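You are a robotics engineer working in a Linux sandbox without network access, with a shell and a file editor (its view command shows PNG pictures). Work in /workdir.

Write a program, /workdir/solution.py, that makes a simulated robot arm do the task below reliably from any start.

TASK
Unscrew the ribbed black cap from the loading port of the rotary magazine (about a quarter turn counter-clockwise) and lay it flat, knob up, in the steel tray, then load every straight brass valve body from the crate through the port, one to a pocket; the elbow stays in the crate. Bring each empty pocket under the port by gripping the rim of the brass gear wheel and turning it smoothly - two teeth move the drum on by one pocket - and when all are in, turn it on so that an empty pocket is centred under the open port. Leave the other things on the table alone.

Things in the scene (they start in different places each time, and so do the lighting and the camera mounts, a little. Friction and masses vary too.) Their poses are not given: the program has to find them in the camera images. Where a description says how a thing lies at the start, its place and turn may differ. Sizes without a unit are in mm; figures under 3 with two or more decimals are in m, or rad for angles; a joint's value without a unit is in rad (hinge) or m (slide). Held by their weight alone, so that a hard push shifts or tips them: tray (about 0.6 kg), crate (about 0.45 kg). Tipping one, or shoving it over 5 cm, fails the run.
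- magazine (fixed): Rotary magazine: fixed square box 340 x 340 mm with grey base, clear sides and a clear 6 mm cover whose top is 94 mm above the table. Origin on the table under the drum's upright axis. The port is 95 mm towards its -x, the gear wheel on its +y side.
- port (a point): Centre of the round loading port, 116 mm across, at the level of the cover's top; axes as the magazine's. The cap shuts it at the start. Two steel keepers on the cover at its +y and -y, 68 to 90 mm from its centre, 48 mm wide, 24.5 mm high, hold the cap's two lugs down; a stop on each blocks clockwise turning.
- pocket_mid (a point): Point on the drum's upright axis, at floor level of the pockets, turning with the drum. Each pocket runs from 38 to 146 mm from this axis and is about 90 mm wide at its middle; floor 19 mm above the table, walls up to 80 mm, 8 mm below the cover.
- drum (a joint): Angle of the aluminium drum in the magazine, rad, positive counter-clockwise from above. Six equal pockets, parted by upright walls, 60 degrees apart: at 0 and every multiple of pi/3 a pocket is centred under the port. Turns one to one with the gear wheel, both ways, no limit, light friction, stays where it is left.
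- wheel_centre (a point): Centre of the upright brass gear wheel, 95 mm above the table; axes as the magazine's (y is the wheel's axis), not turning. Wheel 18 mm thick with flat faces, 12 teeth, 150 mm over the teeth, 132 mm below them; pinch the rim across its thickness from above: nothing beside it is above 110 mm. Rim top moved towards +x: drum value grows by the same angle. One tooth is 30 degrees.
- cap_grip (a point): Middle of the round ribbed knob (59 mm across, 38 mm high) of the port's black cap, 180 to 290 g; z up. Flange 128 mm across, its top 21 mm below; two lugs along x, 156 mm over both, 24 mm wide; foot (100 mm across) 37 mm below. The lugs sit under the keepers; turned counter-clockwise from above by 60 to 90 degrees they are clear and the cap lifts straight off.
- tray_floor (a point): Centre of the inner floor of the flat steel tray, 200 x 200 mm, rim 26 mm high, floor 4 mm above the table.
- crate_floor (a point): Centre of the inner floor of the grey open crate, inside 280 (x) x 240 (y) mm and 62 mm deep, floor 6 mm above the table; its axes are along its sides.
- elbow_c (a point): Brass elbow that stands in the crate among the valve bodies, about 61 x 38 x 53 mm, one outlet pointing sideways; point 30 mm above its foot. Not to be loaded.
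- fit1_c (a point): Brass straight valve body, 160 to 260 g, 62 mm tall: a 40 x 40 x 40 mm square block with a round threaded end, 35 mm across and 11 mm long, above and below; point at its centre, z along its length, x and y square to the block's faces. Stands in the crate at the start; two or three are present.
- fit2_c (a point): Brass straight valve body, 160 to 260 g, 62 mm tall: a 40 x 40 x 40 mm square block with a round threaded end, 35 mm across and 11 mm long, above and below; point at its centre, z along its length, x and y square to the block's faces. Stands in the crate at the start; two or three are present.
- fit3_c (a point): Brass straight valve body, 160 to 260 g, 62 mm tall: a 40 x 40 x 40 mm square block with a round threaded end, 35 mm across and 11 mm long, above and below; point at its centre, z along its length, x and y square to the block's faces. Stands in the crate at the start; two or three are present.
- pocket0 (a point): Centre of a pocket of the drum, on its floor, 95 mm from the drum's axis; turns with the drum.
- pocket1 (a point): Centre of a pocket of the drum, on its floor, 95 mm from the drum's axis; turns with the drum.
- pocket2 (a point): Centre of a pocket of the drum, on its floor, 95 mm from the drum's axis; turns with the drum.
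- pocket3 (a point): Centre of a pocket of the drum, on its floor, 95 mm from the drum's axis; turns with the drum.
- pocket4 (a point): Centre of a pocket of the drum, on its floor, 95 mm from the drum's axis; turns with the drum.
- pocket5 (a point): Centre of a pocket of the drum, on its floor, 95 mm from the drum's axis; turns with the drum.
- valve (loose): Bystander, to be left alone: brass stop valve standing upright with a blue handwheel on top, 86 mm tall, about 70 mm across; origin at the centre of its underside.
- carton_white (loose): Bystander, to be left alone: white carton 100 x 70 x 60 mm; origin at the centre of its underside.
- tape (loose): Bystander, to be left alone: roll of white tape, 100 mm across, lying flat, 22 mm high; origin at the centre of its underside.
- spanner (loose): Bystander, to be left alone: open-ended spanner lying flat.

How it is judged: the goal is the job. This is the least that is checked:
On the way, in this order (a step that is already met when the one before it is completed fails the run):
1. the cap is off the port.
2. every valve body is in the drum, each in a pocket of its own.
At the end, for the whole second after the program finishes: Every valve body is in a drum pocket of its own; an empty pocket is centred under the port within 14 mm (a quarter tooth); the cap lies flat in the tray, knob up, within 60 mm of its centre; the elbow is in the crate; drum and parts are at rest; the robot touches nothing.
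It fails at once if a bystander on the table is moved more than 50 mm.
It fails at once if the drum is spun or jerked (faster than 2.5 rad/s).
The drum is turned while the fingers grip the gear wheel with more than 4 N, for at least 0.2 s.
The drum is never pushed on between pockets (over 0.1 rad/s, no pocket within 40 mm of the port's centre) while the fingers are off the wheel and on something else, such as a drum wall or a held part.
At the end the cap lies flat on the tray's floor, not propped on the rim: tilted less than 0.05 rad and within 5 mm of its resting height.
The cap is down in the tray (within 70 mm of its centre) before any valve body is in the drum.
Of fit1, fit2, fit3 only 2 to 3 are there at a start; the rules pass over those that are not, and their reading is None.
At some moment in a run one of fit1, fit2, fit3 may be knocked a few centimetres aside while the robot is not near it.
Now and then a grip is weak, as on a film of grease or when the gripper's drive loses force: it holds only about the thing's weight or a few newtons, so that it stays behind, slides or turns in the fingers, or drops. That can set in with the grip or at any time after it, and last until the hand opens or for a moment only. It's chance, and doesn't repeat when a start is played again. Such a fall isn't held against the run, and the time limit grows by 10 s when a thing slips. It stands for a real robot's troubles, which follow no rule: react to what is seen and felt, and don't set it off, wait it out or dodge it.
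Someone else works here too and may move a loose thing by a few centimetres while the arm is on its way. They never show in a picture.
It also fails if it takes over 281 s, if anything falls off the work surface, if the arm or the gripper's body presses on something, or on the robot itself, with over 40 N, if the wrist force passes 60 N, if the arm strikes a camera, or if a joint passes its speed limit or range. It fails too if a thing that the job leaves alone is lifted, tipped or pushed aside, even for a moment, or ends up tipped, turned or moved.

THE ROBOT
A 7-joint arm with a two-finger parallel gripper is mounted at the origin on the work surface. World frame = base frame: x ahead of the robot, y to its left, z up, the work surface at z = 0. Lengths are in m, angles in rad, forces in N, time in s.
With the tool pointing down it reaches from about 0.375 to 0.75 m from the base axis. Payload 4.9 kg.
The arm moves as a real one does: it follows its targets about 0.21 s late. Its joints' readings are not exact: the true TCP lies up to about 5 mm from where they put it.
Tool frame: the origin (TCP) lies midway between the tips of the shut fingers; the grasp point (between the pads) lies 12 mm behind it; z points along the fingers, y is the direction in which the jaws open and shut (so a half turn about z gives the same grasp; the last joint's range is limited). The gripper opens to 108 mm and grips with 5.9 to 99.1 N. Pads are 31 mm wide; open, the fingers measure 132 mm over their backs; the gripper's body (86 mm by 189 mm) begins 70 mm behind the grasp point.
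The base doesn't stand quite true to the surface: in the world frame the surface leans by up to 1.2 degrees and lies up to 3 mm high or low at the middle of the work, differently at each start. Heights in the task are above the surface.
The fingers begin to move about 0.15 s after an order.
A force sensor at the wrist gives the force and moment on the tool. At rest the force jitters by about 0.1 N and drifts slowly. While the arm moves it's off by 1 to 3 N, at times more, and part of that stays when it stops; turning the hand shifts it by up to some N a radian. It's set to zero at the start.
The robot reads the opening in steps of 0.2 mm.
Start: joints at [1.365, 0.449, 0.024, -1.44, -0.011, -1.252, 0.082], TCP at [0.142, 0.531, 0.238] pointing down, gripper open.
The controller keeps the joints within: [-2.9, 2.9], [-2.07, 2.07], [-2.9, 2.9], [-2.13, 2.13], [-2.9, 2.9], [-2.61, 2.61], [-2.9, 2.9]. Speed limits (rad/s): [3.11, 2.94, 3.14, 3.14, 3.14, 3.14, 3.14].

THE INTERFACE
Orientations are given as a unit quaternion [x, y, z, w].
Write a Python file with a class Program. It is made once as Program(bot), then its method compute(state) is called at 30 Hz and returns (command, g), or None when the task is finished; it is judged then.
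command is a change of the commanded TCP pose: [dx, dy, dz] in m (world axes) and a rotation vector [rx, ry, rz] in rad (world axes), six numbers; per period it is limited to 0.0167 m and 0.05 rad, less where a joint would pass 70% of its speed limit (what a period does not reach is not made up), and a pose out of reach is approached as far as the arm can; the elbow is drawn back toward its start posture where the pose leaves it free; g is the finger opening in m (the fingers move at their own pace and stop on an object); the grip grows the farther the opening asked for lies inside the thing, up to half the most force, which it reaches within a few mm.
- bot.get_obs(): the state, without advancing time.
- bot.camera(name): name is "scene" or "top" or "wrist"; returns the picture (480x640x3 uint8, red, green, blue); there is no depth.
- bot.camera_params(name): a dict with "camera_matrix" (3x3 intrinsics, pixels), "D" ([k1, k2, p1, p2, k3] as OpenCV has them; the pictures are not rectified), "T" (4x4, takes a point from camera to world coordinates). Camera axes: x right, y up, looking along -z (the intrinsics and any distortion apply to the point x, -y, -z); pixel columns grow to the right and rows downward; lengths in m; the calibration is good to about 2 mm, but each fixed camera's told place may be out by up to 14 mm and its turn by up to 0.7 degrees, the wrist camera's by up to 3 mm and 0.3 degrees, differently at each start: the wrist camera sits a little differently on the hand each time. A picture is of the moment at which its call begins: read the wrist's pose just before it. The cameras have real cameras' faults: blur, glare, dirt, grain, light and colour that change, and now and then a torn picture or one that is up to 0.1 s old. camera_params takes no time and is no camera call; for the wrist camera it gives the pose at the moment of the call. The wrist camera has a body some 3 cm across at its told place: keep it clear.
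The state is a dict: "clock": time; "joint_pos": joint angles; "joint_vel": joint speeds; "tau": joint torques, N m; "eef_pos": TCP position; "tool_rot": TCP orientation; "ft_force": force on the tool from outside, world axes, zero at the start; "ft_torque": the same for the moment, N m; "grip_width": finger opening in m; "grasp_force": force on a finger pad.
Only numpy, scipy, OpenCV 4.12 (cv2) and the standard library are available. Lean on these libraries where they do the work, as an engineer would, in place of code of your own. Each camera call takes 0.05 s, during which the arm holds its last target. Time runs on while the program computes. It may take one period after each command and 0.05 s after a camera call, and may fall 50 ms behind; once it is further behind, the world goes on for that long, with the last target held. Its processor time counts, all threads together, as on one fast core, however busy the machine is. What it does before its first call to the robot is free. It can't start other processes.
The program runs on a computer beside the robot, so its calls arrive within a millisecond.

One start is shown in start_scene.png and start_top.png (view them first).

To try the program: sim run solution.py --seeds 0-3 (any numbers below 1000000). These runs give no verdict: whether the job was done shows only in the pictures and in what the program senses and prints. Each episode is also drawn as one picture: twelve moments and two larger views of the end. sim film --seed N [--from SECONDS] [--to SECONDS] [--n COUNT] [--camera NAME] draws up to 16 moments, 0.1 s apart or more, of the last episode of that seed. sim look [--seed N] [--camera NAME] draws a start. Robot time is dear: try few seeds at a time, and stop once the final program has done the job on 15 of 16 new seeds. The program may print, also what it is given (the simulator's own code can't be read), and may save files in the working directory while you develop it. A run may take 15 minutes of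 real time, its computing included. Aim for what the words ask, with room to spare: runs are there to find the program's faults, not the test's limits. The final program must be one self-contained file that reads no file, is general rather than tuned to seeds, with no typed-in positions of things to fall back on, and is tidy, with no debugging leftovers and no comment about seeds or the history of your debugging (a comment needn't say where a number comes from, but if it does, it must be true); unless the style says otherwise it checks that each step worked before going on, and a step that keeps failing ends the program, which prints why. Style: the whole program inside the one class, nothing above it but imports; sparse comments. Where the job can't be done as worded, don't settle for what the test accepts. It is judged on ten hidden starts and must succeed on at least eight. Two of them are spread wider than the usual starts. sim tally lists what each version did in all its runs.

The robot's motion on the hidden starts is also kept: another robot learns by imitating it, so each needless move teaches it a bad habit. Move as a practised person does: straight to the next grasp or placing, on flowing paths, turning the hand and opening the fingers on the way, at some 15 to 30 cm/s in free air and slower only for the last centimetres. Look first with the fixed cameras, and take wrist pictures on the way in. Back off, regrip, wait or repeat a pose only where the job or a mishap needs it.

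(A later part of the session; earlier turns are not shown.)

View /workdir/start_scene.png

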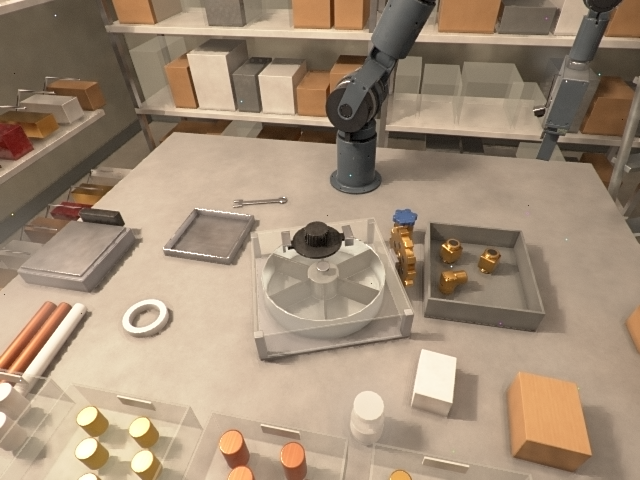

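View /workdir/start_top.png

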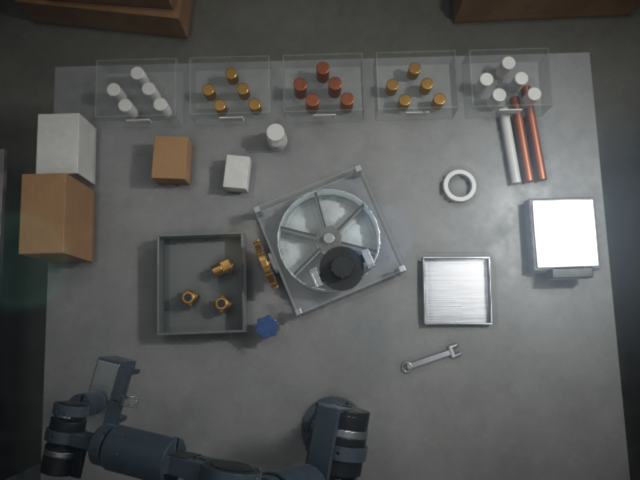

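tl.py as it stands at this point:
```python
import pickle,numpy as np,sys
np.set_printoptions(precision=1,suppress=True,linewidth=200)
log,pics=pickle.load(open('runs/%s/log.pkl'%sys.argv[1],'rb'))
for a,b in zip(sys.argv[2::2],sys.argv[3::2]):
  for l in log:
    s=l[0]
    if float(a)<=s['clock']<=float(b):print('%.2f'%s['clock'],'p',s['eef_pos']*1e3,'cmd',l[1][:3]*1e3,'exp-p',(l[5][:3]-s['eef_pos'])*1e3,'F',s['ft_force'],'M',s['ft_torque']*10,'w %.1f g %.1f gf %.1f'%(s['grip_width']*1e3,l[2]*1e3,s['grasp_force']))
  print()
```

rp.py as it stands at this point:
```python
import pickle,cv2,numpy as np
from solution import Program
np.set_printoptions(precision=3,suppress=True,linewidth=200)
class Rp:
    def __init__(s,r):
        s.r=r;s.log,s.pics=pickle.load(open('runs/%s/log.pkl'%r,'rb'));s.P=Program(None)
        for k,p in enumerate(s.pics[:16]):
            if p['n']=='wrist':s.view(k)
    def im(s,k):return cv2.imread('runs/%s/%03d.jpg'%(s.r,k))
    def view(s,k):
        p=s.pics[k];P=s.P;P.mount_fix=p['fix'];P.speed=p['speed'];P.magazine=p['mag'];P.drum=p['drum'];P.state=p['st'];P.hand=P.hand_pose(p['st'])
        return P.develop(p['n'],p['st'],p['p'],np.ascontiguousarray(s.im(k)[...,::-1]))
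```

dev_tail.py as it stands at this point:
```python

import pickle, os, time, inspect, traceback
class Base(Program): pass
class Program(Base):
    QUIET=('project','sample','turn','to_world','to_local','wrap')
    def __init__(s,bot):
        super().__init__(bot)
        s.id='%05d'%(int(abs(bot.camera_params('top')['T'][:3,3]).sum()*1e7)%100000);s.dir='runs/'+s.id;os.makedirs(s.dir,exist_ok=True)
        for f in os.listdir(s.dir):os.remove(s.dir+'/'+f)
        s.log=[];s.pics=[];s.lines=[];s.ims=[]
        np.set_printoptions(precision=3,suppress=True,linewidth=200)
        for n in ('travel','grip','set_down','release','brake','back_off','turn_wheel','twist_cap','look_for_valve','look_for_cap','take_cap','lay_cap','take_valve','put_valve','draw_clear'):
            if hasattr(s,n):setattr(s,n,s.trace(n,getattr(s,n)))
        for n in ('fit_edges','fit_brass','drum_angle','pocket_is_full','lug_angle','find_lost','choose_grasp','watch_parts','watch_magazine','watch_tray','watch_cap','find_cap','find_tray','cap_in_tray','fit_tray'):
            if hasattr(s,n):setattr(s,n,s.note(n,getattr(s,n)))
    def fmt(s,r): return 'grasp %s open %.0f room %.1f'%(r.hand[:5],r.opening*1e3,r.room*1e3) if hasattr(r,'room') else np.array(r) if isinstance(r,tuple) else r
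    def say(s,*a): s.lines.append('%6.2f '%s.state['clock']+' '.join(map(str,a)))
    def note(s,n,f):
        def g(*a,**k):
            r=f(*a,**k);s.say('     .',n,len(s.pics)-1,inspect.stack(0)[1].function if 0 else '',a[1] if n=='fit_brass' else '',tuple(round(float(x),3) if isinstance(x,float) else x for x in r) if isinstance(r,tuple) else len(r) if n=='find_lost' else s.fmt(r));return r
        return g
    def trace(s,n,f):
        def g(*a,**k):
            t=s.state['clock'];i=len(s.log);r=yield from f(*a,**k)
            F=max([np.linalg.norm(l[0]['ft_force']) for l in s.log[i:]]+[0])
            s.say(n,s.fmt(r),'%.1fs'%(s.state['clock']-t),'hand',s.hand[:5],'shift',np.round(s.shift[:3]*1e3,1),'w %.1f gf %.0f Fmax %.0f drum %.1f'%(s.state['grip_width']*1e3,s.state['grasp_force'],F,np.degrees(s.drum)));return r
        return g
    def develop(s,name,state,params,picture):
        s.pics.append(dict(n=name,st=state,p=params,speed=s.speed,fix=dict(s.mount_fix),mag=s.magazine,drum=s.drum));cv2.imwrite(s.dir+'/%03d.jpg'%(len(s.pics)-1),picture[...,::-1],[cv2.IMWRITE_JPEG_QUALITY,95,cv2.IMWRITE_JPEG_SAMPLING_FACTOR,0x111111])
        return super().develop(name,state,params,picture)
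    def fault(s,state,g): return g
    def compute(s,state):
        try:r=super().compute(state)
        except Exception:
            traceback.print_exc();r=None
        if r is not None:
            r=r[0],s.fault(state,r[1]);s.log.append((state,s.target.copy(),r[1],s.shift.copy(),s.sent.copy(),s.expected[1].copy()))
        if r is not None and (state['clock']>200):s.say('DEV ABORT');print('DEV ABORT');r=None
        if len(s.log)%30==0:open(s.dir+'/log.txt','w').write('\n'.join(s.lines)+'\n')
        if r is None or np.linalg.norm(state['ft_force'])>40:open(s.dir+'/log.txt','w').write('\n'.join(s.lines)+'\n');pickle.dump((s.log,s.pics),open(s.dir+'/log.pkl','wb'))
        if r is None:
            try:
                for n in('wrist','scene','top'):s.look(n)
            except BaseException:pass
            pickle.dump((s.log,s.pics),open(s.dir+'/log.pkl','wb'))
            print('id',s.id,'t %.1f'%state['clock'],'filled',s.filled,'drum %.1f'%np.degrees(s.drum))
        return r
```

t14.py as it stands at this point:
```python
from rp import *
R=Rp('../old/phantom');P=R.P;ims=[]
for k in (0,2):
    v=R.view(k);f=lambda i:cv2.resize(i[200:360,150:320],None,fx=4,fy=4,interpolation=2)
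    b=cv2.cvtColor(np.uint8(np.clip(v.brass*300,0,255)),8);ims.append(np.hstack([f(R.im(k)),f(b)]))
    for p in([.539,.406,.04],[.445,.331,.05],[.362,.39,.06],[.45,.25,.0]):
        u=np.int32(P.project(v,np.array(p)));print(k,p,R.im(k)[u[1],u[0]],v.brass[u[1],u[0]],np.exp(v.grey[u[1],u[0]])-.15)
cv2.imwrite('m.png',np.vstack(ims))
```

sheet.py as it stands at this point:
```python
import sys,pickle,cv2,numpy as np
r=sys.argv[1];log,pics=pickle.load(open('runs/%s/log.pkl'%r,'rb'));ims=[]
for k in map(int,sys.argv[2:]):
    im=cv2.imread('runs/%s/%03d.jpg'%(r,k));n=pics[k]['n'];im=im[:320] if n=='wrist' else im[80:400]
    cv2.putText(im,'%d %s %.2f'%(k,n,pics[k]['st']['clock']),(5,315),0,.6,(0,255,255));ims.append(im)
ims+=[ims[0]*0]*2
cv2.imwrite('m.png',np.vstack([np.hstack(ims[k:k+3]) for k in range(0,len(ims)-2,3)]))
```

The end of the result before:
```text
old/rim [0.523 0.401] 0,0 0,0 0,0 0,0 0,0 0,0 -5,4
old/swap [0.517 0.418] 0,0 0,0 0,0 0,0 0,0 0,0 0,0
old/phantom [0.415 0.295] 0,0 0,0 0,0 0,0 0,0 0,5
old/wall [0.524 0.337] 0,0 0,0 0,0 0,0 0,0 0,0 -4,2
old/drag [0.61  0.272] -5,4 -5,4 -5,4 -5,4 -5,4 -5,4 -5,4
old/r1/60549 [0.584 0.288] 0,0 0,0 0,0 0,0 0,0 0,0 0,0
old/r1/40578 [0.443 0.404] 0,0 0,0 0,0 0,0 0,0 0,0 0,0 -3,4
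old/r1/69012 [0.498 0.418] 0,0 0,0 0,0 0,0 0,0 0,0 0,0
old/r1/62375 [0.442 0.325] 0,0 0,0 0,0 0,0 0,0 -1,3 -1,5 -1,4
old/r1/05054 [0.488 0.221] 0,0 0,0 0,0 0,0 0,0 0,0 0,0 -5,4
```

```bash
cd /workdir && rm -rf runs/*; ( sed "s/state\['clock'\]>200/state['clock']>42/" dev.py; cat <<'E'
class B4(Program):pass
class Program(B4):
    def move_cap(s):
        yield from s.pause(6.4)
        yield from super().move_cap()
E
) > exp.py; sim run exp.py --seeds 706 | cut -c1-190; . ./mkf.sh; show;  awk '$1>23.3 && $1<28' runs/*/log.txt | grep -v "edges" | cut -c1-150 | head -60
```

```text
seed 706: stopped at 26.10 s: the force at the wrist passed 60 N (26.1 s, 0.15 s of it while the program computed)
  peaks (forces smoothed over 0.04 s; joint_speed as a share of its limit): {'wrist_N': 77.66, 'joint_speed': 0.34}; upsets: ['fit3 knocked at 24.2 s']
seed 706 drawn, picture: /workdir/pics/film_125_706.png
1 run
runs/55785
 13.32 take_cap True 6.4s hand [ 0.517 -0.029  0.113  1.306 -0.   ] w 58.4 gf 50 Fmax 5 drum -26.2
 17.23 lay_cap True 3.9s hand [ 0.52  -0.46   0.028  0.788  0.   ] w 61.5 gf 0 Fmax 12 drum -26.2
 23.32 turn_wheel [0.223 0.225] 1.4s hand [ 0.623  0.168  0.14  -0.015  0.226] w 18.0 gf 16 Fmax 12 drum 0.0
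 23.32      . drum_angle 21   0.0
 23.32      . pocket_is_full 21   False
 23.32      . pocket_is_full 21   False
 23.32 turn_wheel [0.223 0.225] 1.4s hand [ 0.623  0.168  0.14  -0.015  0.226] shift [-0.3  0.7 -1.1] w 18.0 gf 16 Fmax 12 drum 0.0
 23.62 release None 0.3s hand [ 0.624  0.168  0.14  -0.015  0.229] shift [-0.3  0.7 -1.1] w 20.8 gf 0 Fmax 9 drum 0.0
 23.62      . fit_tray 22   (array([ 0.523, -0.459,  0.001, -0.002,  0.   ,  0.   ]), np.float32(0.514654), 0.843)
 23.62      . find_tray 22   True
 23.62      . lug_angle 22   2.303834612632515
 23.62      . cap_in_tray 22   True
 23.62      . choose_grasp 22   grasp [ 0.     0.    -0.004  0.     0.   ] open 66 room 17.8
 23.62      . choose_grasp 22   grasp [ 0.     0.    -0.004  0.     0.   ] open 66 room 20.3
 23.62      . choose_grasp 22   grasp [ 0.     0.    -0.004 -1.571  0.   ] open 66 room 28.4
 23.62      . choose_grasp 22   grasp [ 0.     0.    -0.004  0.     0.   ] open 66 room 20.3
 23.62      . watch_parts 23   False
 23.92      . watch_parts 24   False
 24.20      . fit_brass 25  standing (array([0.572, 0.347, 0.038, 0.766, 0.   , 0.   ]), 0.036, 1.0)
 24.20      . watch_parts 25   False
 24.48      . fit_brass 26  standing (array([0.597, 0.352, 0.038, 0.955, 0.   , 0.   ]), 0.444, 1.0)
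 24.48      . find_lost 26   0
 24.48      . watch_parts 26   False
 24.77      . fit_brass 27  standing (array([0.55 , 0.436, 0.038, 0.157, 0.   , 0.   ]), 0.121, 1.0)
 24.77      . fit_brass 27  standing (array([0.602, 0.356, 0.038, 1.256, 0.   , 0.   ]), 0.136, 1.0)
 24.77      . fit_brass 27  standing (array([0.474, 0.371, 0.038, 1.389, 0.   , 0.   ]), 0.108, 0.825)
 24.77      . fit_brass 27  standing (array([0.605, 0.357, 0.038, 0.691, 0.   , 0.   ]), 0.008, 1.0)
 24.77      . find_lost 27   1
 24.77      . watch_parts 27   False
 25.05      . fit_brass 28  elbow (array([0.432, 0.475, 0.038, 0.285, 0.   , 0.   ]), 0.196, 0.998)
 25.05      . fit_brass 28  standing (array([ 0.548,  0.436,  0.038, -0.018,  0.   ,  0.   ]), -0.014, 1.0)
 25.05      . fit_brass 28  standing (array([0.606, 0.356, 0.038, 0.715, 0.   , 0.   ]), 0.017, 1.0)
 25.05      . fit_brass 28  standing (array([0.471, 0.373, 0.038, 1.337, 0.   , 0.   ]), 0.016, 0.658)
 25.05      . find_lost 28   0
 25.05      . watch_parts 28   False
 25.33      . fit_brass 29  elbow (array([0.431, 0.474, 0.038, 0.287, 0.   , 0.   ]), 0.038, 0.515)
 25.33      . fit_brass 29  standing (array([ 0.546,  0.436,  0.038, -0.041,  0.   ,  0.   ]), -0.04, 1.0)
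 25.33      . fit_brass 29  standing (array([0.605, 0.354, 0.038, 0.702, 0.   , 0.   ]), -0.026, 1.0)
 25.33      . fit_brass 29  standing (array([0.474, 0.371, 0.038, 1.349, 0.   , 0.   ]), 1.0, 0.0)
 25.33      . watch_parts 29   False
 25.62      . fit_brass 30  standing (array([ 0.546,  0.436,  0.038, -0.067,  0.   ,  0.   ]), -0.043, 1.0)
 25.62      . fit_brass 30  standing (array([0.605, 0.354, 0.038, 0.714, 0.   , 0.   ]), -0.041, 1.0)
 25.62      . fit_brass 30  standing (array([0.474, 0.371, 0.038, 1.349, 0.   , 0.   ]), 1.0, 0.0)
 25.62      . watch_parts 30   True
```

```bash
cd /workdir && ls runs/55785 | tail -4; python3 tl.py 55785 25.5 26.2 | cut -c1-150; sim film --seed 706 --from 25.8 --to 26.1 --n 4 --camera scene; cat > t24.py <<'E'
from rp import *
import re
R=Rp('55785');P=R.P;ims=[]
print(len(R.pics),R.pics[-1]['fix'])
cr=np.r_[0.532,0.395,0,-0.017,0,0];cr[:3]+=R.pics[-1]['fix']['top'];print(cr)
for k in (22,27,29,30):
    v=R.view(k);im=cv2.resize(R.im(k),None,fx=3,fy=3,interpolation=2)
    for e,c in((P.crate_edges,(0,255,0)),(P.rectangle(.14,.12,.006,0,16),(255,0,0))):
        for u in P.project(v,P.to_world(cr,e[:,:3])):cv2.circle(im,tuple(np.int32((u+.5)*3)),2,c,-1)
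    u=P.project(v,np.array([.6,.38,.05]))*3;ims.append(cv2.getRectSubPix(im,(900,600),(float(u[0]),float(u[1]))))
cv2.imwrite('m.png',np.vstack([np.hstack(ims[:2]),np.hstack(ims[2:])]))
E
python3 t24.py
```

View /workdir/m.png

```text
028.jpg
029.jpg
030.jpg
log.txt
picture: /workdir/pics/part_13_706.png
Traceback (most recent call last):
  File "/workdir/tl.py", line 3, in <module>
    log,pics=pickle.load(open('runs/%s/log.pkl'%sys.argv[1],'rb'))
                         ~~~~^^^^^^^^^^^^^^^^^^^^^^^^^^^^^^^^^^^^
FileNotFoundError: [Errno 2] No such file or directory: 'runs/55785/log.pkl'
Traceback (most recent call last):
  File "/workdir/t24.py", line 3, in <module>
    R=Rp('55785');P=R.P;ims=[]
  File "/workdir/rp.py", line 6, in __init__
    s.r=r;s.log,s.pics=pickle.load(open('runs/%s/log.pkl'%r,'rb'));s.P=Program(None)
                                   ~~~~^^^^^^^^^^^^^^^^^^^^^^^^^^
FileNotFoundError: [Errno 2] No such file or directory: 'runs/55785/log.pkl'
```

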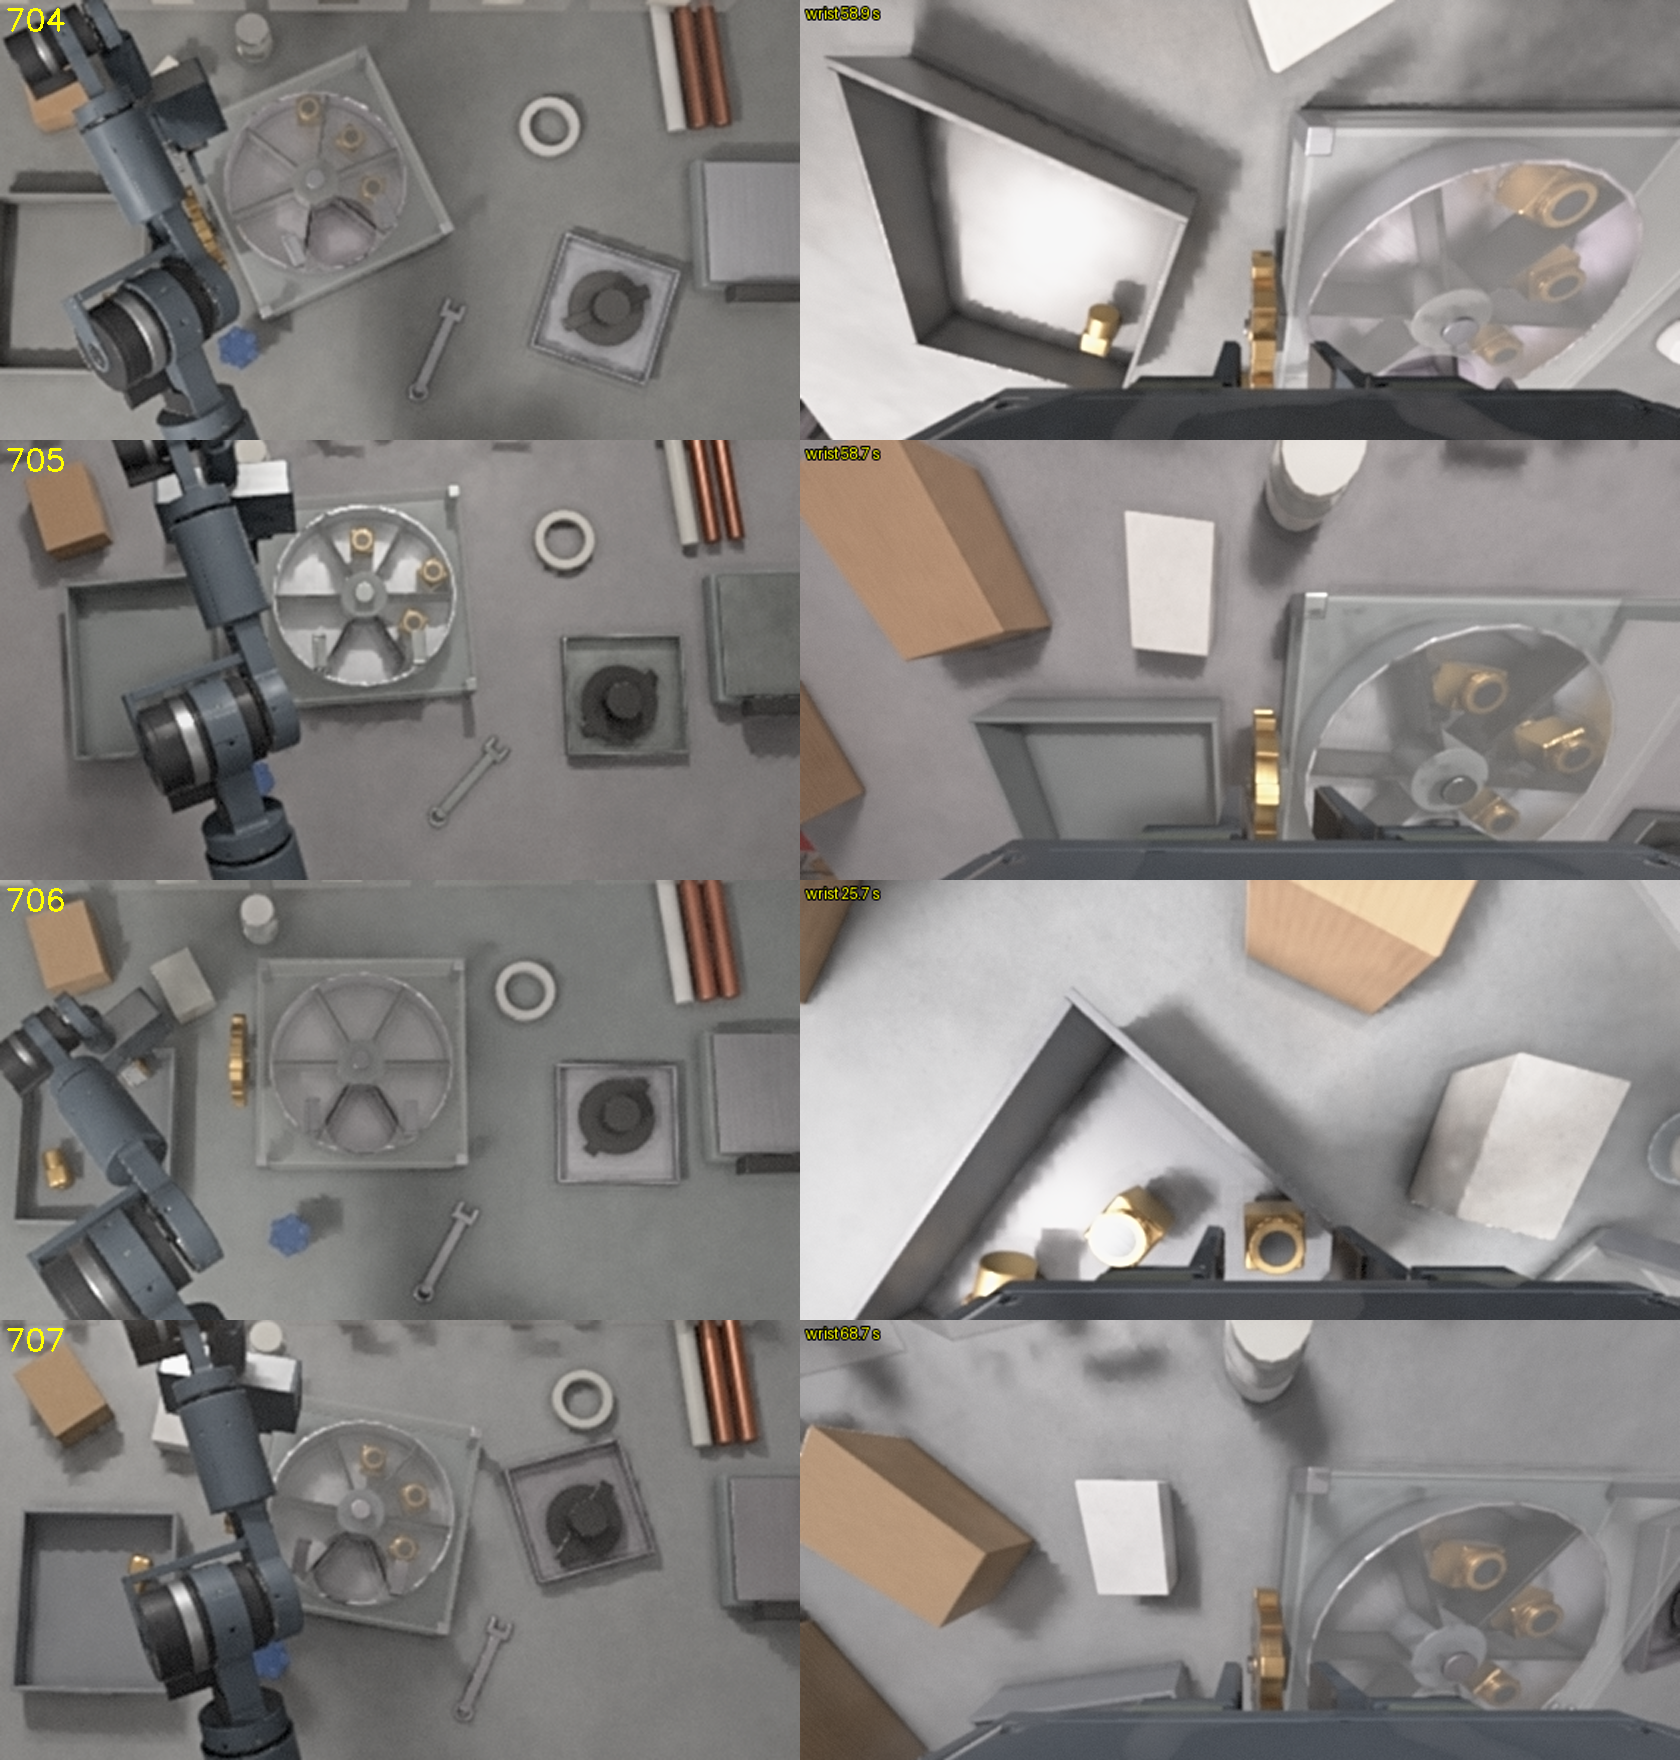

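```bash
cd /workdir && sed -i "s/Rp('55785')/Rp('..\/old\/rim')/; s/(22,27,29,30)/(2,27,28,29)/" t24.py && sed -i "s/    v=R.view(k);im=/    v=R.view(k);cr[:3]=np.r_[.532,.395,0]+R.pics[k]['fix']['top'];im=/" t24.py && python3 t24.py; sim film --seed 706 --from 25.8 --to 26.1 --n 4 --camera wrist
```

View /workdir/m.png

View /workdir/pics/part_13_706.png

```text
48 {'top': array([-0.008,  0.007,  0.001]), 'scene': array([ 0.007, -0.003, -0.001])}
[ 0.524  0.402  0.001 -0.017  0.     0.   ]
picture: /workdir/pics/part_14_706.png
```

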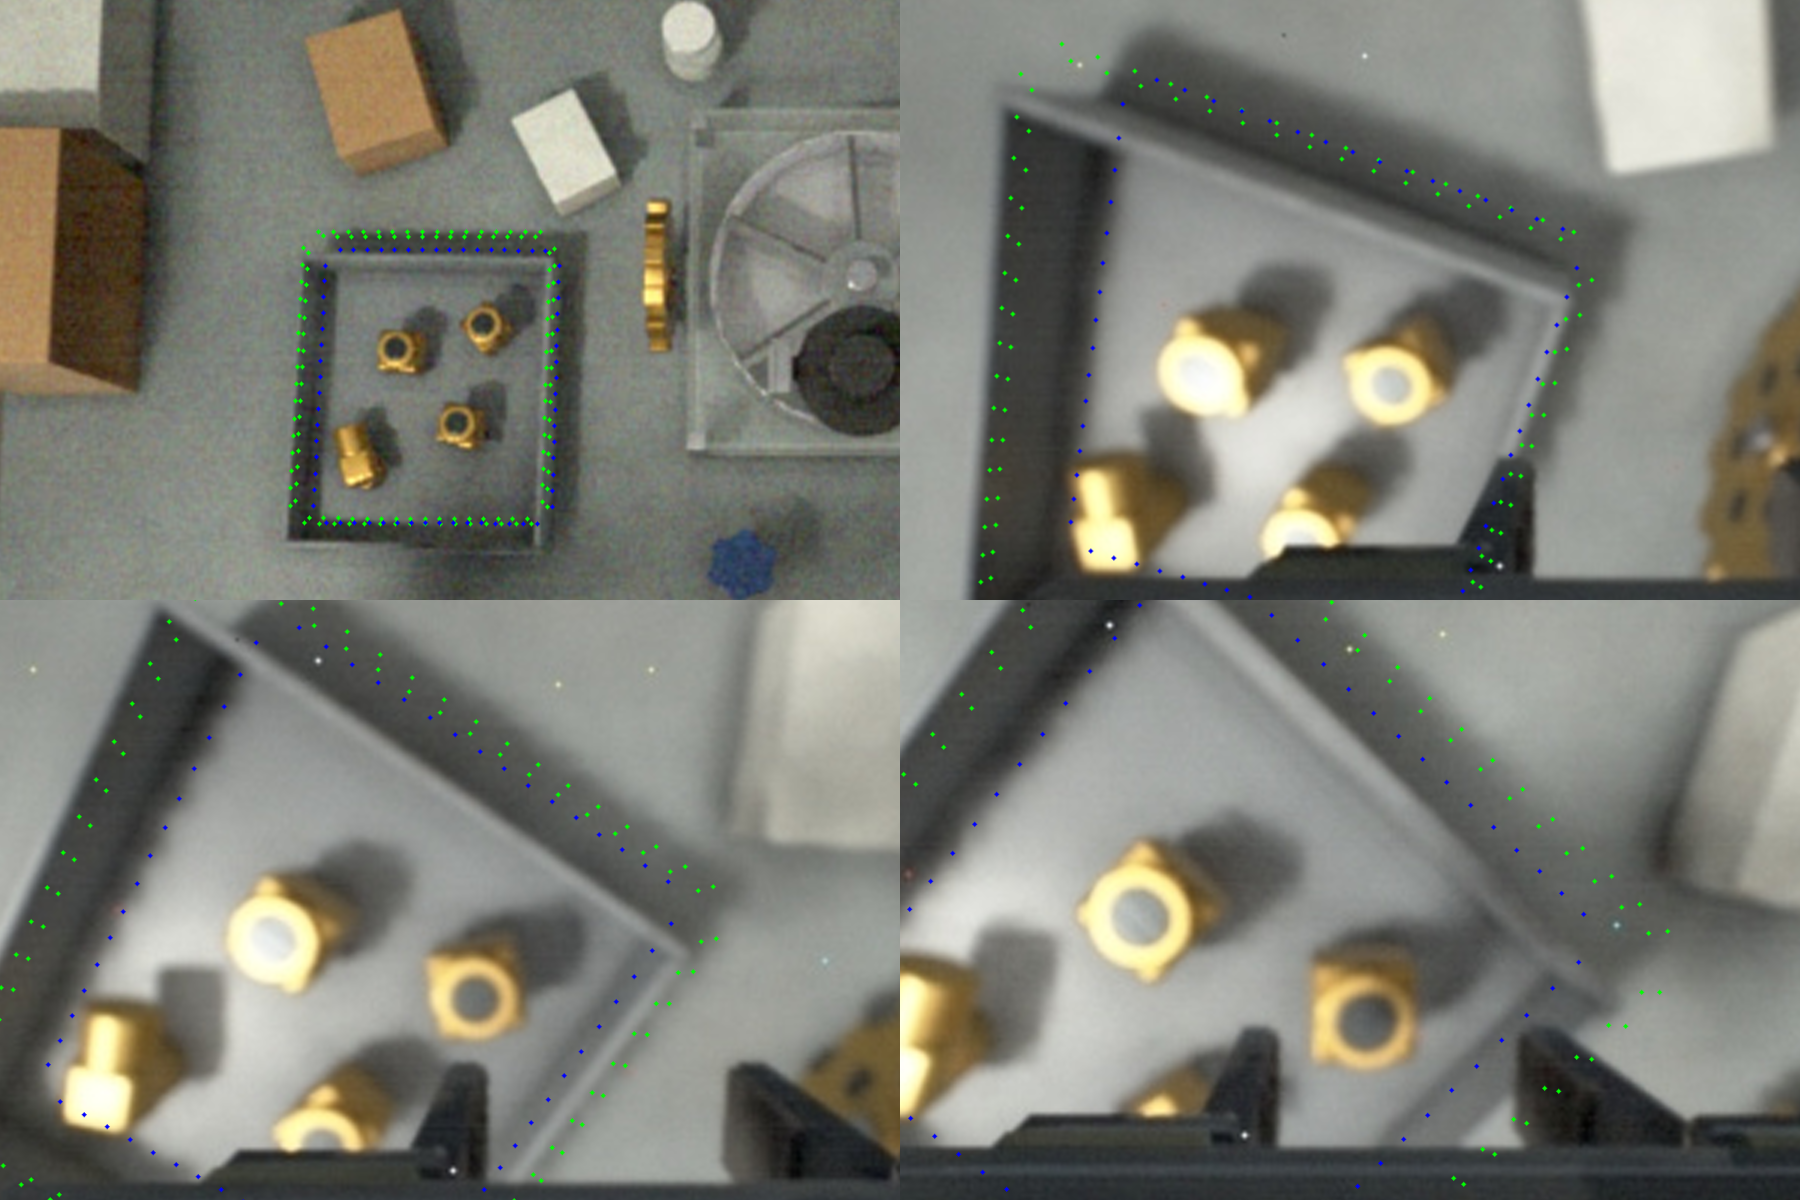

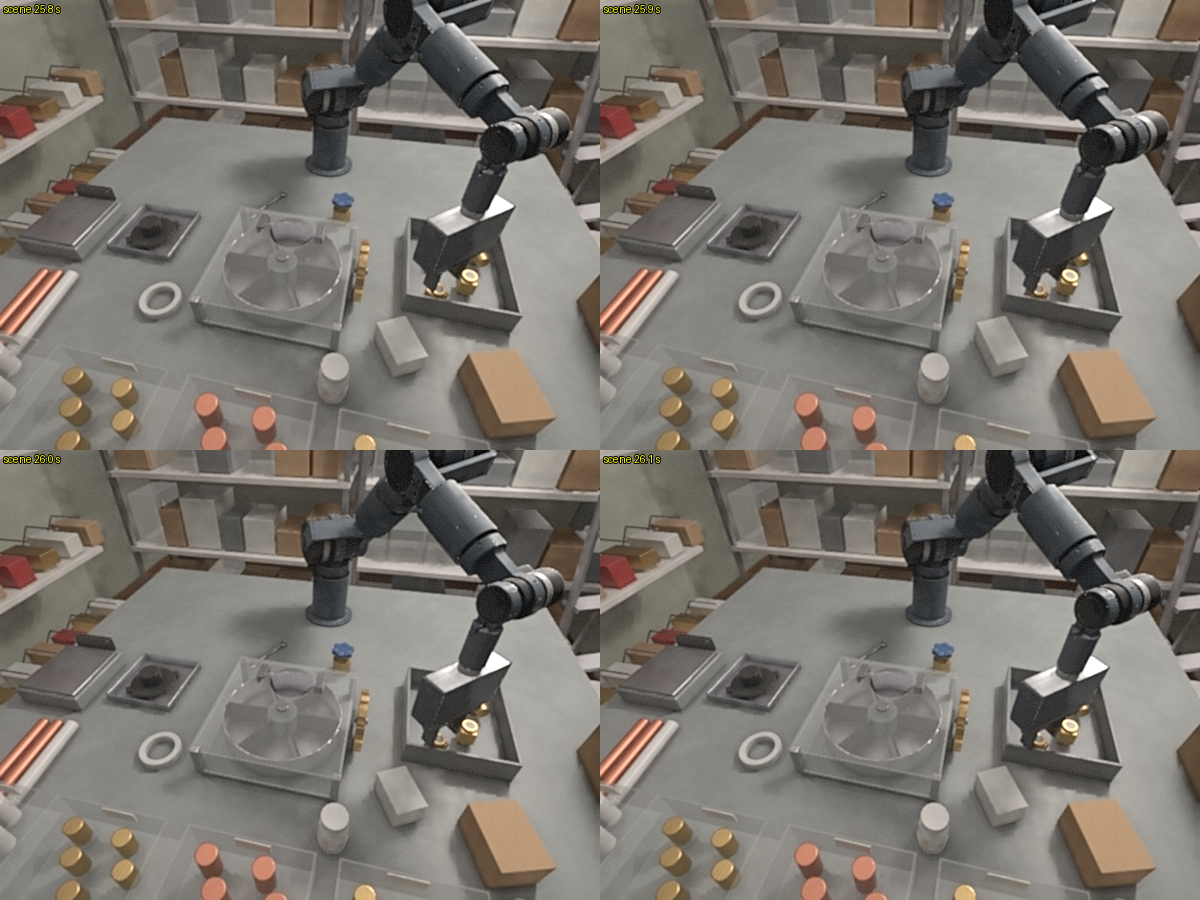

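```bash
cd /workdir && python3 - <<'E'
import pickle,cv2,numpy as np
for src,dst in(('old/rim','d/g060.pkl'),('old/phantom','d/g061.pkl')):
    log,pics=pickle.load(open(src+'/log.pkl','rb'));d={'st':pics[0]['st']}
    for n in('top','scene','wrist'):
        k=[i for i,p in enumerate(pics) if p['n']==n][0];d[n+'_p']=pics[k]['p'];d[n]=[np.ascontiguousarray(cv2.imread('%s/%03d.jpg'%(src,k))[...,::-1])]*3
    pickle.dump(d,open(dst,'wb'))
E
cat > t25.py <<'E'
exec(open('t12.py').read().split('rng=')[0])
import glob
np.set_printoptions(precision=0)
out=[]
for f in sorted(glob.glob('d/g*.pkl')):
    d=pickle.load(open(f,'rb'));P=Program(B(d));P.state=d['st'];P.survey();v=P.look('scene');top=P.look('top');P.hide_fixed_brass(v)
    S=[]
    for p in P.parts:
        po,m,sh=P.fit_brass(v,p.kind,p.pose,(),False);S.append((m,(po-p.pose)[:2]))
    S.sort(key=lambda s:s[0]);off=S[0][1]
    v=P.look('scene');box=np.vstack([P.crate_edges,P.rectangle(.145,.125,0,0,16),P.rectangle(.14,.12,.006,0,16)])
    r=[]
    for e in(P.crate_edges,box):
        po,sc=P.search(v,e,P.crate,.06,P.crate[2],[P.crate[3]],step=.003);po,fo=P.fit_edges([v],P.crate_edges,po,[.01,.01,0,.03,0,0]);r.append((po-P.crate)[:2]*1e3)
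    print(f[3:6],'parts',' '.join('%s%.2f'%(s*1e3,m) for m,s in S),'| rim',r[0],'box',r[1],'%.2f'%fo,'| net',r[1]-off*1e3)
E
python3 t25.py
```

```text
000 parts [ 1. -0.]0.02 [ 3. -0.]0.17 [-26.   4.]0.26 | rim [5. 4.] box [5. 4.] 0.88 | net [4. 5.]
001 parts [-18.   3.]0.05 [-22.   2.]0.07 [-15.   2.]0.07 [-17.   2.]0.11 | rim [-11.   5.] box [-11.   5.] 0.90 | net [7. 3.]
002 parts [-10.   2.]0.04 [-17.   4.]0.05 [-13.   3.]0.07 [-14.   3.]0.07 | rim [-5.  4.] box [-6.  4.] 0.94 | net [5. 3.]
003 parts [-14.   2.]-0.04 [-12.  -0.]-0.03 [-7. -0.]0.01 [-14.   1.]0.04 | rim [-3.  5.] box [-3.  5.] 0.94 | net [11.  3.]
004 parts [-12.   1.]0.01 [-22.   6.]0.04 [-23.   1.]0.06 | rim [-14.   8.] box [-14.   8.] 0.92 | net [-1.  7.]
005 parts [-9.  0.]0.09 [-12.   0.]0.09 [-10.   2.]0.09 | rim [-3. -1.] box [-3. -1.] 0.81 | net [ 6. -1.]
006 parts [-12.   8.]0.04 [-13.  10.]0.05 [-12.   8.]0.12 [-5. 10.]0.20 | rim [-1. 13.] box [-1. 13.] 0.78 | net [11.  5.]
007 parts [-11.   0.]0.04 [-14.   1.]0.16 [ 1. -5.]0.22 | rim [-2. -0.] box [-2. -0.] 0.89 | net [ 9. -1.]
008 parts [-2. -4.]0.06 [12. -7.]0.15 [-6. -5.]0.21 | rim [ 4. -5.] box [ 4. -5.] 0.91 | net [ 5. -1.]
009 parts [-10.   1.]0.04 [-0. -0.]0.07 [-12.  -1.]0.18 | rim [-5.  4.] box [-5.  4.] 0.94 | net [5. 3.]
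010 parts [-5. -2.]0.03 [-9. -0.]0.03 [-16.   1.]0.06 | rim [-7.  5.] box [-7.  5.] 0.94 | net [-2.  7.]
011 parts [-1. -0.]0.05 [-2. -0.]0.05 [-4. -1.]0.08 [-2.  1.]0.08 | rim [-35.  -4.] box [-35.  -4.] 0.89 | net [-34.  -4.]
012 parts [-3.  1.]0.06 [10. -0.]0.13 [-10.   2.]0.26 | rim [12.  4.] box [12.  4.] 0.89 | net [15.  3.]
013 parts [-5. -3.]0.05 [-8. -5.]0.07 [-7. -7.]0.13 [ 7. -6.]0.24 | rim [ 7. -1.] box [ 7. -1.] 0.97 | net [12.  2.]
014 parts [-5.  4.]0.05 [-2.  5.]0.06 [-2.  4.]0.06 [-2.  3.]0.07 | rim [6. 4.] box [6. 4.] 0.88 | net [11. -1.]
015 parts [-11.   6.]0.03 [-16.   9.]0.04 [-13.   5.]0.05 | rim [-1.  6.] box [-1.  6.] 0.90 | net [10.  0.]
016 parts [-6. -1.]0.06 [-6.  1.]0.06 [-1. -1.]0.14 [6. 1.]0.26 | rim [8. 0.] box [8. 0.] 0.90 | net [14.  2.]
017 parts [-5.  6.]0.04 [-7.  8.]0.10 [-3.  7.]0.11 | rim [ 2. 11.] box [ 2. 11.] 0.92 | net [7. 5.]
018 parts [-16.   7.]0.05 [-16.   4.]0.05 [-20.   4.]0.06 [-22.   6.]0.07 | rim [-12.   8.] box [-12.   8.] 0.90 | net [4. 1.]
019 parts [-8.  4.]0.05 [-17.   4.]0.16 [24. -6.]0.37 | rim [2. 2.] box [2. 2.] 0.94 | net [10. -1.]
020 parts [-7. -4.]0.13 [ 0. -6.]0.17 [-0. -4.]0.17 [-14.  -1.]0.19 | rim [ 3. -4.] box [ 2. -3.] 0.80 | net [10.  0.]
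021 parts [-9.  1.]0.13 [-9.  1.]0.13 [ 6. -1.]0.17 [21. -6.]0.41 | rim [8. 0.] box [8. 0.] 0.94 | net [17. -1.]
022 parts [ 5. -3.]0.03 [ 4. -4.]0.03 [ 2. -2.]0.03 [ 3. -3.]0.04 | rim [ 6. -2.] box [ 6. -2.] 0.85 | net [1. 1.]
023 parts [-8. -1.]0.01 [-9. -1.]0.04 [-10.  -2.]0.05 | rim [ 3. -1.] box [ 3. -1.] 0.94 | net [11. -0.]
024 parts [-2.  5.]0.03 [-6.  4.]0.05 [-7.  6.]0.13 [7. 4.]0.19 | rim [4. 3.] box [3. 3.] 0.97 | net [ 6. -2.]
025 parts [-2.  1.]0.07 [-12.   7.]0.16 [-15.   3.]0.22 [2. 4.]0.24 | rim [3. 6.] box [3. 6.] 0.77 | net [5. 5.]
026 parts [-9.  6.]0.06 [-10.   5.]0.07 [-5.  7.]0.08 | rim [-2.  8.] box [-2.  8.] 0.91 | net [7. 2.]
027 parts [-2.  1.]0.01 [-4.  1.]0.04 [-2.  1.]0.05 [-3.  2.]0.06 | rim [5. 3.] box [5. 3.] 0.79 | net [7. 2.]
028 parts [-8.  4.]0.02 [-10.   3.]0.06 [-13.   4.]0.08 | rim [-4.  8.] box [-4.  8.] 0.92 | net [5. 4.]
029 parts [-1. -5.]0.16 [-16.   5.]0.24 [-17.   2.]0.26 [ 6. -5.]0.33 | rim [3. 4.] box [3. 4.] 0.91 | net [4. 9.]
030 parts [-4.  1.]0.03 [-7.  4.]0.05 [-5.  3.]0.05 | rim [6. 6.] box [6. 6.] 0.79 | net [9. 5.]
031 parts [-9.  2.]0.06 [-8.  1.]0.06 [-10.  -0.]0.14 [1. 1.]0.22 | rim [-1.  1.] box [-1.  1.] 0.85 | net [ 8. -1.]
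032 parts [-3.  1.]0.05 [-8.  3.]0.11 [ 9. -1.]0.22 | rim [10.  3.] box [10.  3.] 0.90 | net [13.  2.]
033 parts [-16.   1.]-0.04 [-14.  -0.]-0.02 [-14.   0.]0.04 | rim [-3.  1.] box [-3.  1.] 0.87 | net [13. -0.]
034 parts [-0. -1.]-0.04 [-3. -0.]-0.02 [-2. -1.]0.05 | rim [-19.  -7.] box [-19.  -7.] 0.85 | net [-19.  -6.]
035 parts [-19.   3.]0.03 [-16.   1.]0.07 [-18.   2.]0.10 [-9.  1.]0.20 | rim [-10.   5.] box [-10.   5.] 0.85 | net [9. 2.]
036 parts [-14.  -3.]0.09 [-16.  -4.]0.09 [-16.  -1.]0.14 | rim [-0. -3.] box [ 0. -3.] 0.79 | net [14.  1.]
037 parts [10. -1.]0.07 [10.  0.]0.15 [ 5. -4.]0.16 | rim [18. -2.] box [18. -2.] 0.85 | net [ 8. -1.]
038 parts [2. 3.]0.04 [3. 5.]0.05 [13.  6.]0.14 [-6.  3.]0.19 | rim [13.  3.] box [13.  3.] 0.92 | net [12. -0.]
039 parts [ 1. -3.]0.07 [-2.  1.]0.09 [-1.  1.]0.11 [-8.  1.]0.12 | rim [ 9. -2.] box [ 9. -2.] 0.70 | net [8. 1.]
040 parts [ 2. -0.]0.05 [ 4. -2.]0.05 [12. -2.]0.09 [-2. -3.]0.18 | rim [14. -2.] box [14. -2.] 0.88 | net [12. -2.]
041 parts [-4.  3.]-0.03 [-5.  1.]-0.02 [-7.  5.]0.05 [-4.  3.]0.06 | rim [8. 4.] box [8. 4.] 0.75 | net [12.  1.]
042 parts [ 8. -2.]0.03 [7. 1.]0.04 [4. 3.]0.11 [0. 0.]0.16 | rim [13.  4.] box [13.  4.] 0.93 | net [5. 6.]
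043 parts [-11.   5.]-0.03 [-13.   4.]0.05 [-15.   9.]0.20 [-9. -4.]0.22 | rim [-6.  4.] box [-6.  4.] 0.90 | net [ 5. -1.]
044 parts [-6.  0.]-0.04 [-6. -0.]-0.04 [-6. -0.]0.07 | rim [9. 3.] box [9. 3.] 0.89 | net [15.  3.]
045 parts [-8.  3.]0.02 [-9.  3.]0.05 [-13.   5.]0.05 [-21.   8.]0.14 | rim [0. 7.] box [0. 7.] 0.80 | net [8. 4.]
046 parts [-17.  -2.]0.01 [-10.  -4.]0.01 [-18.  -0.]0.06 [-14.  -3.]0.07 | rim [-4.  0.] box [-4.  0.] 0.92 | net [12.  3.]
047 parts [-1. -2.]0.05 [-5.  1.]0.05 [-3. -2.]0.06 | rim [10. -0.] box [10. -0.] 0.94 | net [11.  2.]
048 parts [-11.   7.]0.06 [-8.  5.]0.07 [-8.  6.]0.07 [-0.  3.]0.18 | rim [-1.  4.] box [-1.  4.] 0.93 | net [10. -3.]
049 parts [5. 5.]0.09 [1. 4.]0.09 [3. 6.]0.13 [14.  4.]0.23 | rim [13.  5.] box [13.  5.] 0.94 | net [8. 0.]
050 parts [-2.  4.]0.01 [-6.  6.]0.04 [-7.  4.]0.04 [-9.  6.]0.04 | rim [0. 7.] box [0. 7.] 0.89 | net [2. 4.]
051 parts [ 8. -1.]-0.02 [-0.  1.]0.05 [ 7. -2.]0.07 | rim [9. 3.] box [9. 3.] 0.93 | net [1. 4.]
052 parts [-22.   8.]0.06 [-21.   2.]0.10 [-16.   4.]0.10 [-25.   5.]0.12 | rim [-12.   6.] box [-12.   6.] 0.81 | net [11. -2.]
053 parts [ 9. -4.]0.05 [ 3. -0.]0.07 [ 5. -1.]0.08 | rim [11. -3.] box [11. -3.] 0.84 | net [2. 1.]
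054 parts [0. 4.]-0.01 [5. 4.]0.06 [7. 4.]0.12 [-9.  5.]0.21 | rim [13.  5.] box [13.  5.] 0.89 | net [12.  2.]
055 parts [-6. -0.]0.04 [-14.   2.]0.06 [-9.  0.]0.07 [-21.   2.]0.11 | rim [0. 0.] box [0. 0.] 0.86 | net [6. 0.]
056 parts [-4. -0.]0.03 [-7.  0.]0.15 [-12.   4.]0.20 [11. -6.]0.37 | rim [5. 1.] box [5. 1.] 0.93 | net [9. 1.]
057 parts [3. 3.]0.04 [-0.  7.]0.04 [3. 6.]0.07 | rim [ 7. 10.] box [ 7. 10.] 0.93 | net [3. 7.]
058 parts [-14.   2.]0.05 [-11.   1.]0.07 [-13.   3.]0.09 | rim [-2.  4.] box [-2.  4.] 0.73 | net [13.  2.]
059 parts [-4. -0.]0.03 [-7.  1.]0.04 [-3. -0.]0.07 [0. 0.]0.11 | rim [1. 0.] box [1. 0.] 0.94 | net [6. 0.]
060 parts [-14.   7.]0.04 [-15.   8.]0.09 [-7.  3.]0.20 [-22.   7.]0.21 | rim [-25.   7.] box [-25.   7.] 0.96 | net [-12.   0.]
061 parts [-11.  -2.]0.06 [-15.   2.]0.18 [ 1. -8.]0.23 | rim [1. 3.] box [1. 3.] 0.97 | net [12.  5.]
```

```bash
cd /workdir && cat > t26.py <<'E'
exec(open('t12.py').read().split('rng=')[0])
import glob
np.set_printoptions(precision=0)
ims=[];N=[]
for f in sorted(glob.glob('d/g*.pkl')):
    d=pickle.load(open(f,'rb'));P=Program(B(d));P.state=d['st'];P.survey();v=P.look('scene');top=P.look('top');c0=P.crate.copy();t=time.time()
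    mid=np.r_[np.mean([p.pose[:3] for p in P.valves()],axis=0),0,0,0]
    bores=np.vstack([P.ring(r,.031,0,20)+np.r_[p.pose[:3]-mid[:3],0,0,0,0] for p in P.valves() for r in(.0115,.0175)])
    po,sc=P.search(v,bores,mid,.03,mid[2],[0],step=.0015);off=(po-mid)[:2]
    po,s2=P.search(v,P.crate_edges,c0,.06,c0[2],[c0[3]],step=.003);po,fo=P.fit_edges([v],P.crate_edges,po,[.01,.01,0,.03,0,0])
    net=((po-c0)[:2]-off)*1e3;N.append(net);print(f[3:6],off*1e3,'%.2f %.2f'%(sc,fo),'net',net,'%.2f'%(time.time()-t),end=' | ' if len(N)%3 else '\n')
print(np.median(N,axis=0))
E
python3 t26.py
```

```text
000 [-2.  1.] 0.54 0.88 net [8. 4.] 0.02 | 001 [-12.   0.] 0.51 0.90 net [1. 5.] 0.03 | 002 [-6.  0.] 0.73 0.94 net [0. 4.] 0.02
003 [-13.  -1.] 0.58 0.93 net [10.  6.] 0.02 | 004 [-18.   3.] 0.60 0.92 net [5. 5.] 0.03 | 005 [-5.  1.] 0.73 0.83 net [ 3. -2.] 0.02
006 [-10.   8.] 0.41 0.79 net [10.  5.] 0.03 | 007 [-6. -0.] 0.50 0.88 net [ 3. -0.] 0.03 | 008 [ 3. -5.] 0.54 0.91 net [ 1. -1.] 0.02
009 [-6. -1.] 0.64 0.94 net [1. 5.] 0.03 | 010 [-8. -0.] 0.67 0.95 net [1. 5.] 0.03 | 011 [ 4. -1.] 0.51 0.89 net [-38.  -3.] 0.02
012 [2. 0.] 0.66 0.89 net [10.  4.] 0.02 | 013 [-2. -5.] 0.47 0.96 net [9. 4.] 0.02 | 014 [-1.  4.] 0.51 0.85 net [ 7. -0.] 0.03
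015 [-11.   7.] 0.46 0.90 net [ 9. -1.] 0.02 | 016 [-1.  0.] 0.62 0.89 net [ 9. -0.] 0.03 | 017 [-1.  5.] 0.66 0.92 net [3. 6.] 0.02
018 [-13.   2.] 0.73 0.91 net [1. 6.] 0.03 | 019 [-5.  4.] 0.51 0.94 net [ 7. -1.] 0.03 | 020 [-7. -4.] 0.46 0.80 net [ 9. -0.] 0.03
021 [-3.  1.] 0.48 0.95 net [12. -1.] 0.03 | 022 [ 8. -4.] 0.63 0.85 net [-2.  2.] 0.03 | 023 [-6. -2.] 0.55 0.94 net [10.  1.] 0.03
024 [-1.  5.] 0.59 0.97 net [ 4. -2.] 0.04 | 025 [-6.  3.] 0.51 0.76 net [9. 3.] 0.03 | 026 [-3.  3.] 0.60 0.93 net [1. 6.] 0.03
027 [-1.  0.] 0.45 0.80 net [7. 3.] 0.03 | 028 [-5.  3.] 0.70 0.92 net [1. 5.] 0.02 | 029 [-7. -1.] 0.59 0.93 net [9. 5.] 0.03
030 [-6.  3.] 0.56 0.79 net [12.  3.] 0.02 | 031 [-3.  1.] 0.53 0.85 net [ 2. -1.] 0.03 | 032 [ 1. -1.] 0.44 0.91 net [10.  4.] 0.03
033 [-13.   2.] 0.55 0.87 net [10. -1.] 0.02 | 034 [ 2. -1.] 0.55 0.85 net [-21.  -6.] 0.03 | 035 [-14.  -0.] 0.49 0.84 net [4. 5.] 0.03
036 [-9. -3.] 0.43 0.80 net [ 9. -0.] 0.02 | 037 [19. -5.] 0.63 0.85 net [-1.  3.] 0.02 | 038 [3. 3.] 0.47 0.92 net [10. -1.] 0.02
039 [-1. -1.] 0.39 0.72 net [10. -1.] 0.03 | 040 [ 5. -1.] 0.50 0.86 net [ 9. -1.] 0.03 | 041 [-2.  1.] 0.53 0.77 net [10.  3.] 0.03
042 [10.  1.] 0.60 0.93 net [3. 3.] 0.02 | 043 [-7.  3.] 0.44 0.91 net [1. 0.] 0.03 | 044 [-4. -1.] 0.45 0.89 net [12.  4.] 0.03
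045 [-8.  4.] 0.52 0.82 net [9. 4.] 0.03 | 046 [-13.  -4.] 0.58 0.92 net [8. 4.] 0.03 | 047 [2. 0.] 0.45 0.95 net [ 8. -0.] 0.02
048 [-9.  6.] 0.50 0.93 net [ 8. -2.] 0.03 | 049 [4. 6.] 0.48 0.94 net [ 9. -1.] 0.03 | 050 [-1.  4.] 0.70 0.89 net [1. 4.] 0.03
051 [ 9. -0.] 0.65 0.94 net [-0.  3.] 0.03 | 052 [-14.   1.] 0.59 0.82 net [2. 5.] 0.03 | 053 [ 8. -1.] 0.46 0.85 net [ 3. -2.] 0.03
054 [3. 3.] 0.43 0.89 net [9. 2.] 0.03 | 055 [-7. -1.] 0.47 0.86 net [7. 1.] 0.03 | 056 [-3.  0.] 0.60 0.93 net [7. 0.] 0.03
057 [5. 5.] 0.66 0.93 net [2. 5.] 0.02 | 058 [-9. -0.] 0.43 0.72 net [7. 4.] 0.03 | 059 [-0. -0.] 0.66 0.94 net [1. 1.] 0.02
060 [-5.  2.] 0.73 0.96 net [-20.   5.] 0.02 | 061 [-10.  -3.] 0.37 0.97 net [11.  5.] 0.02 | [7. 3.]
```

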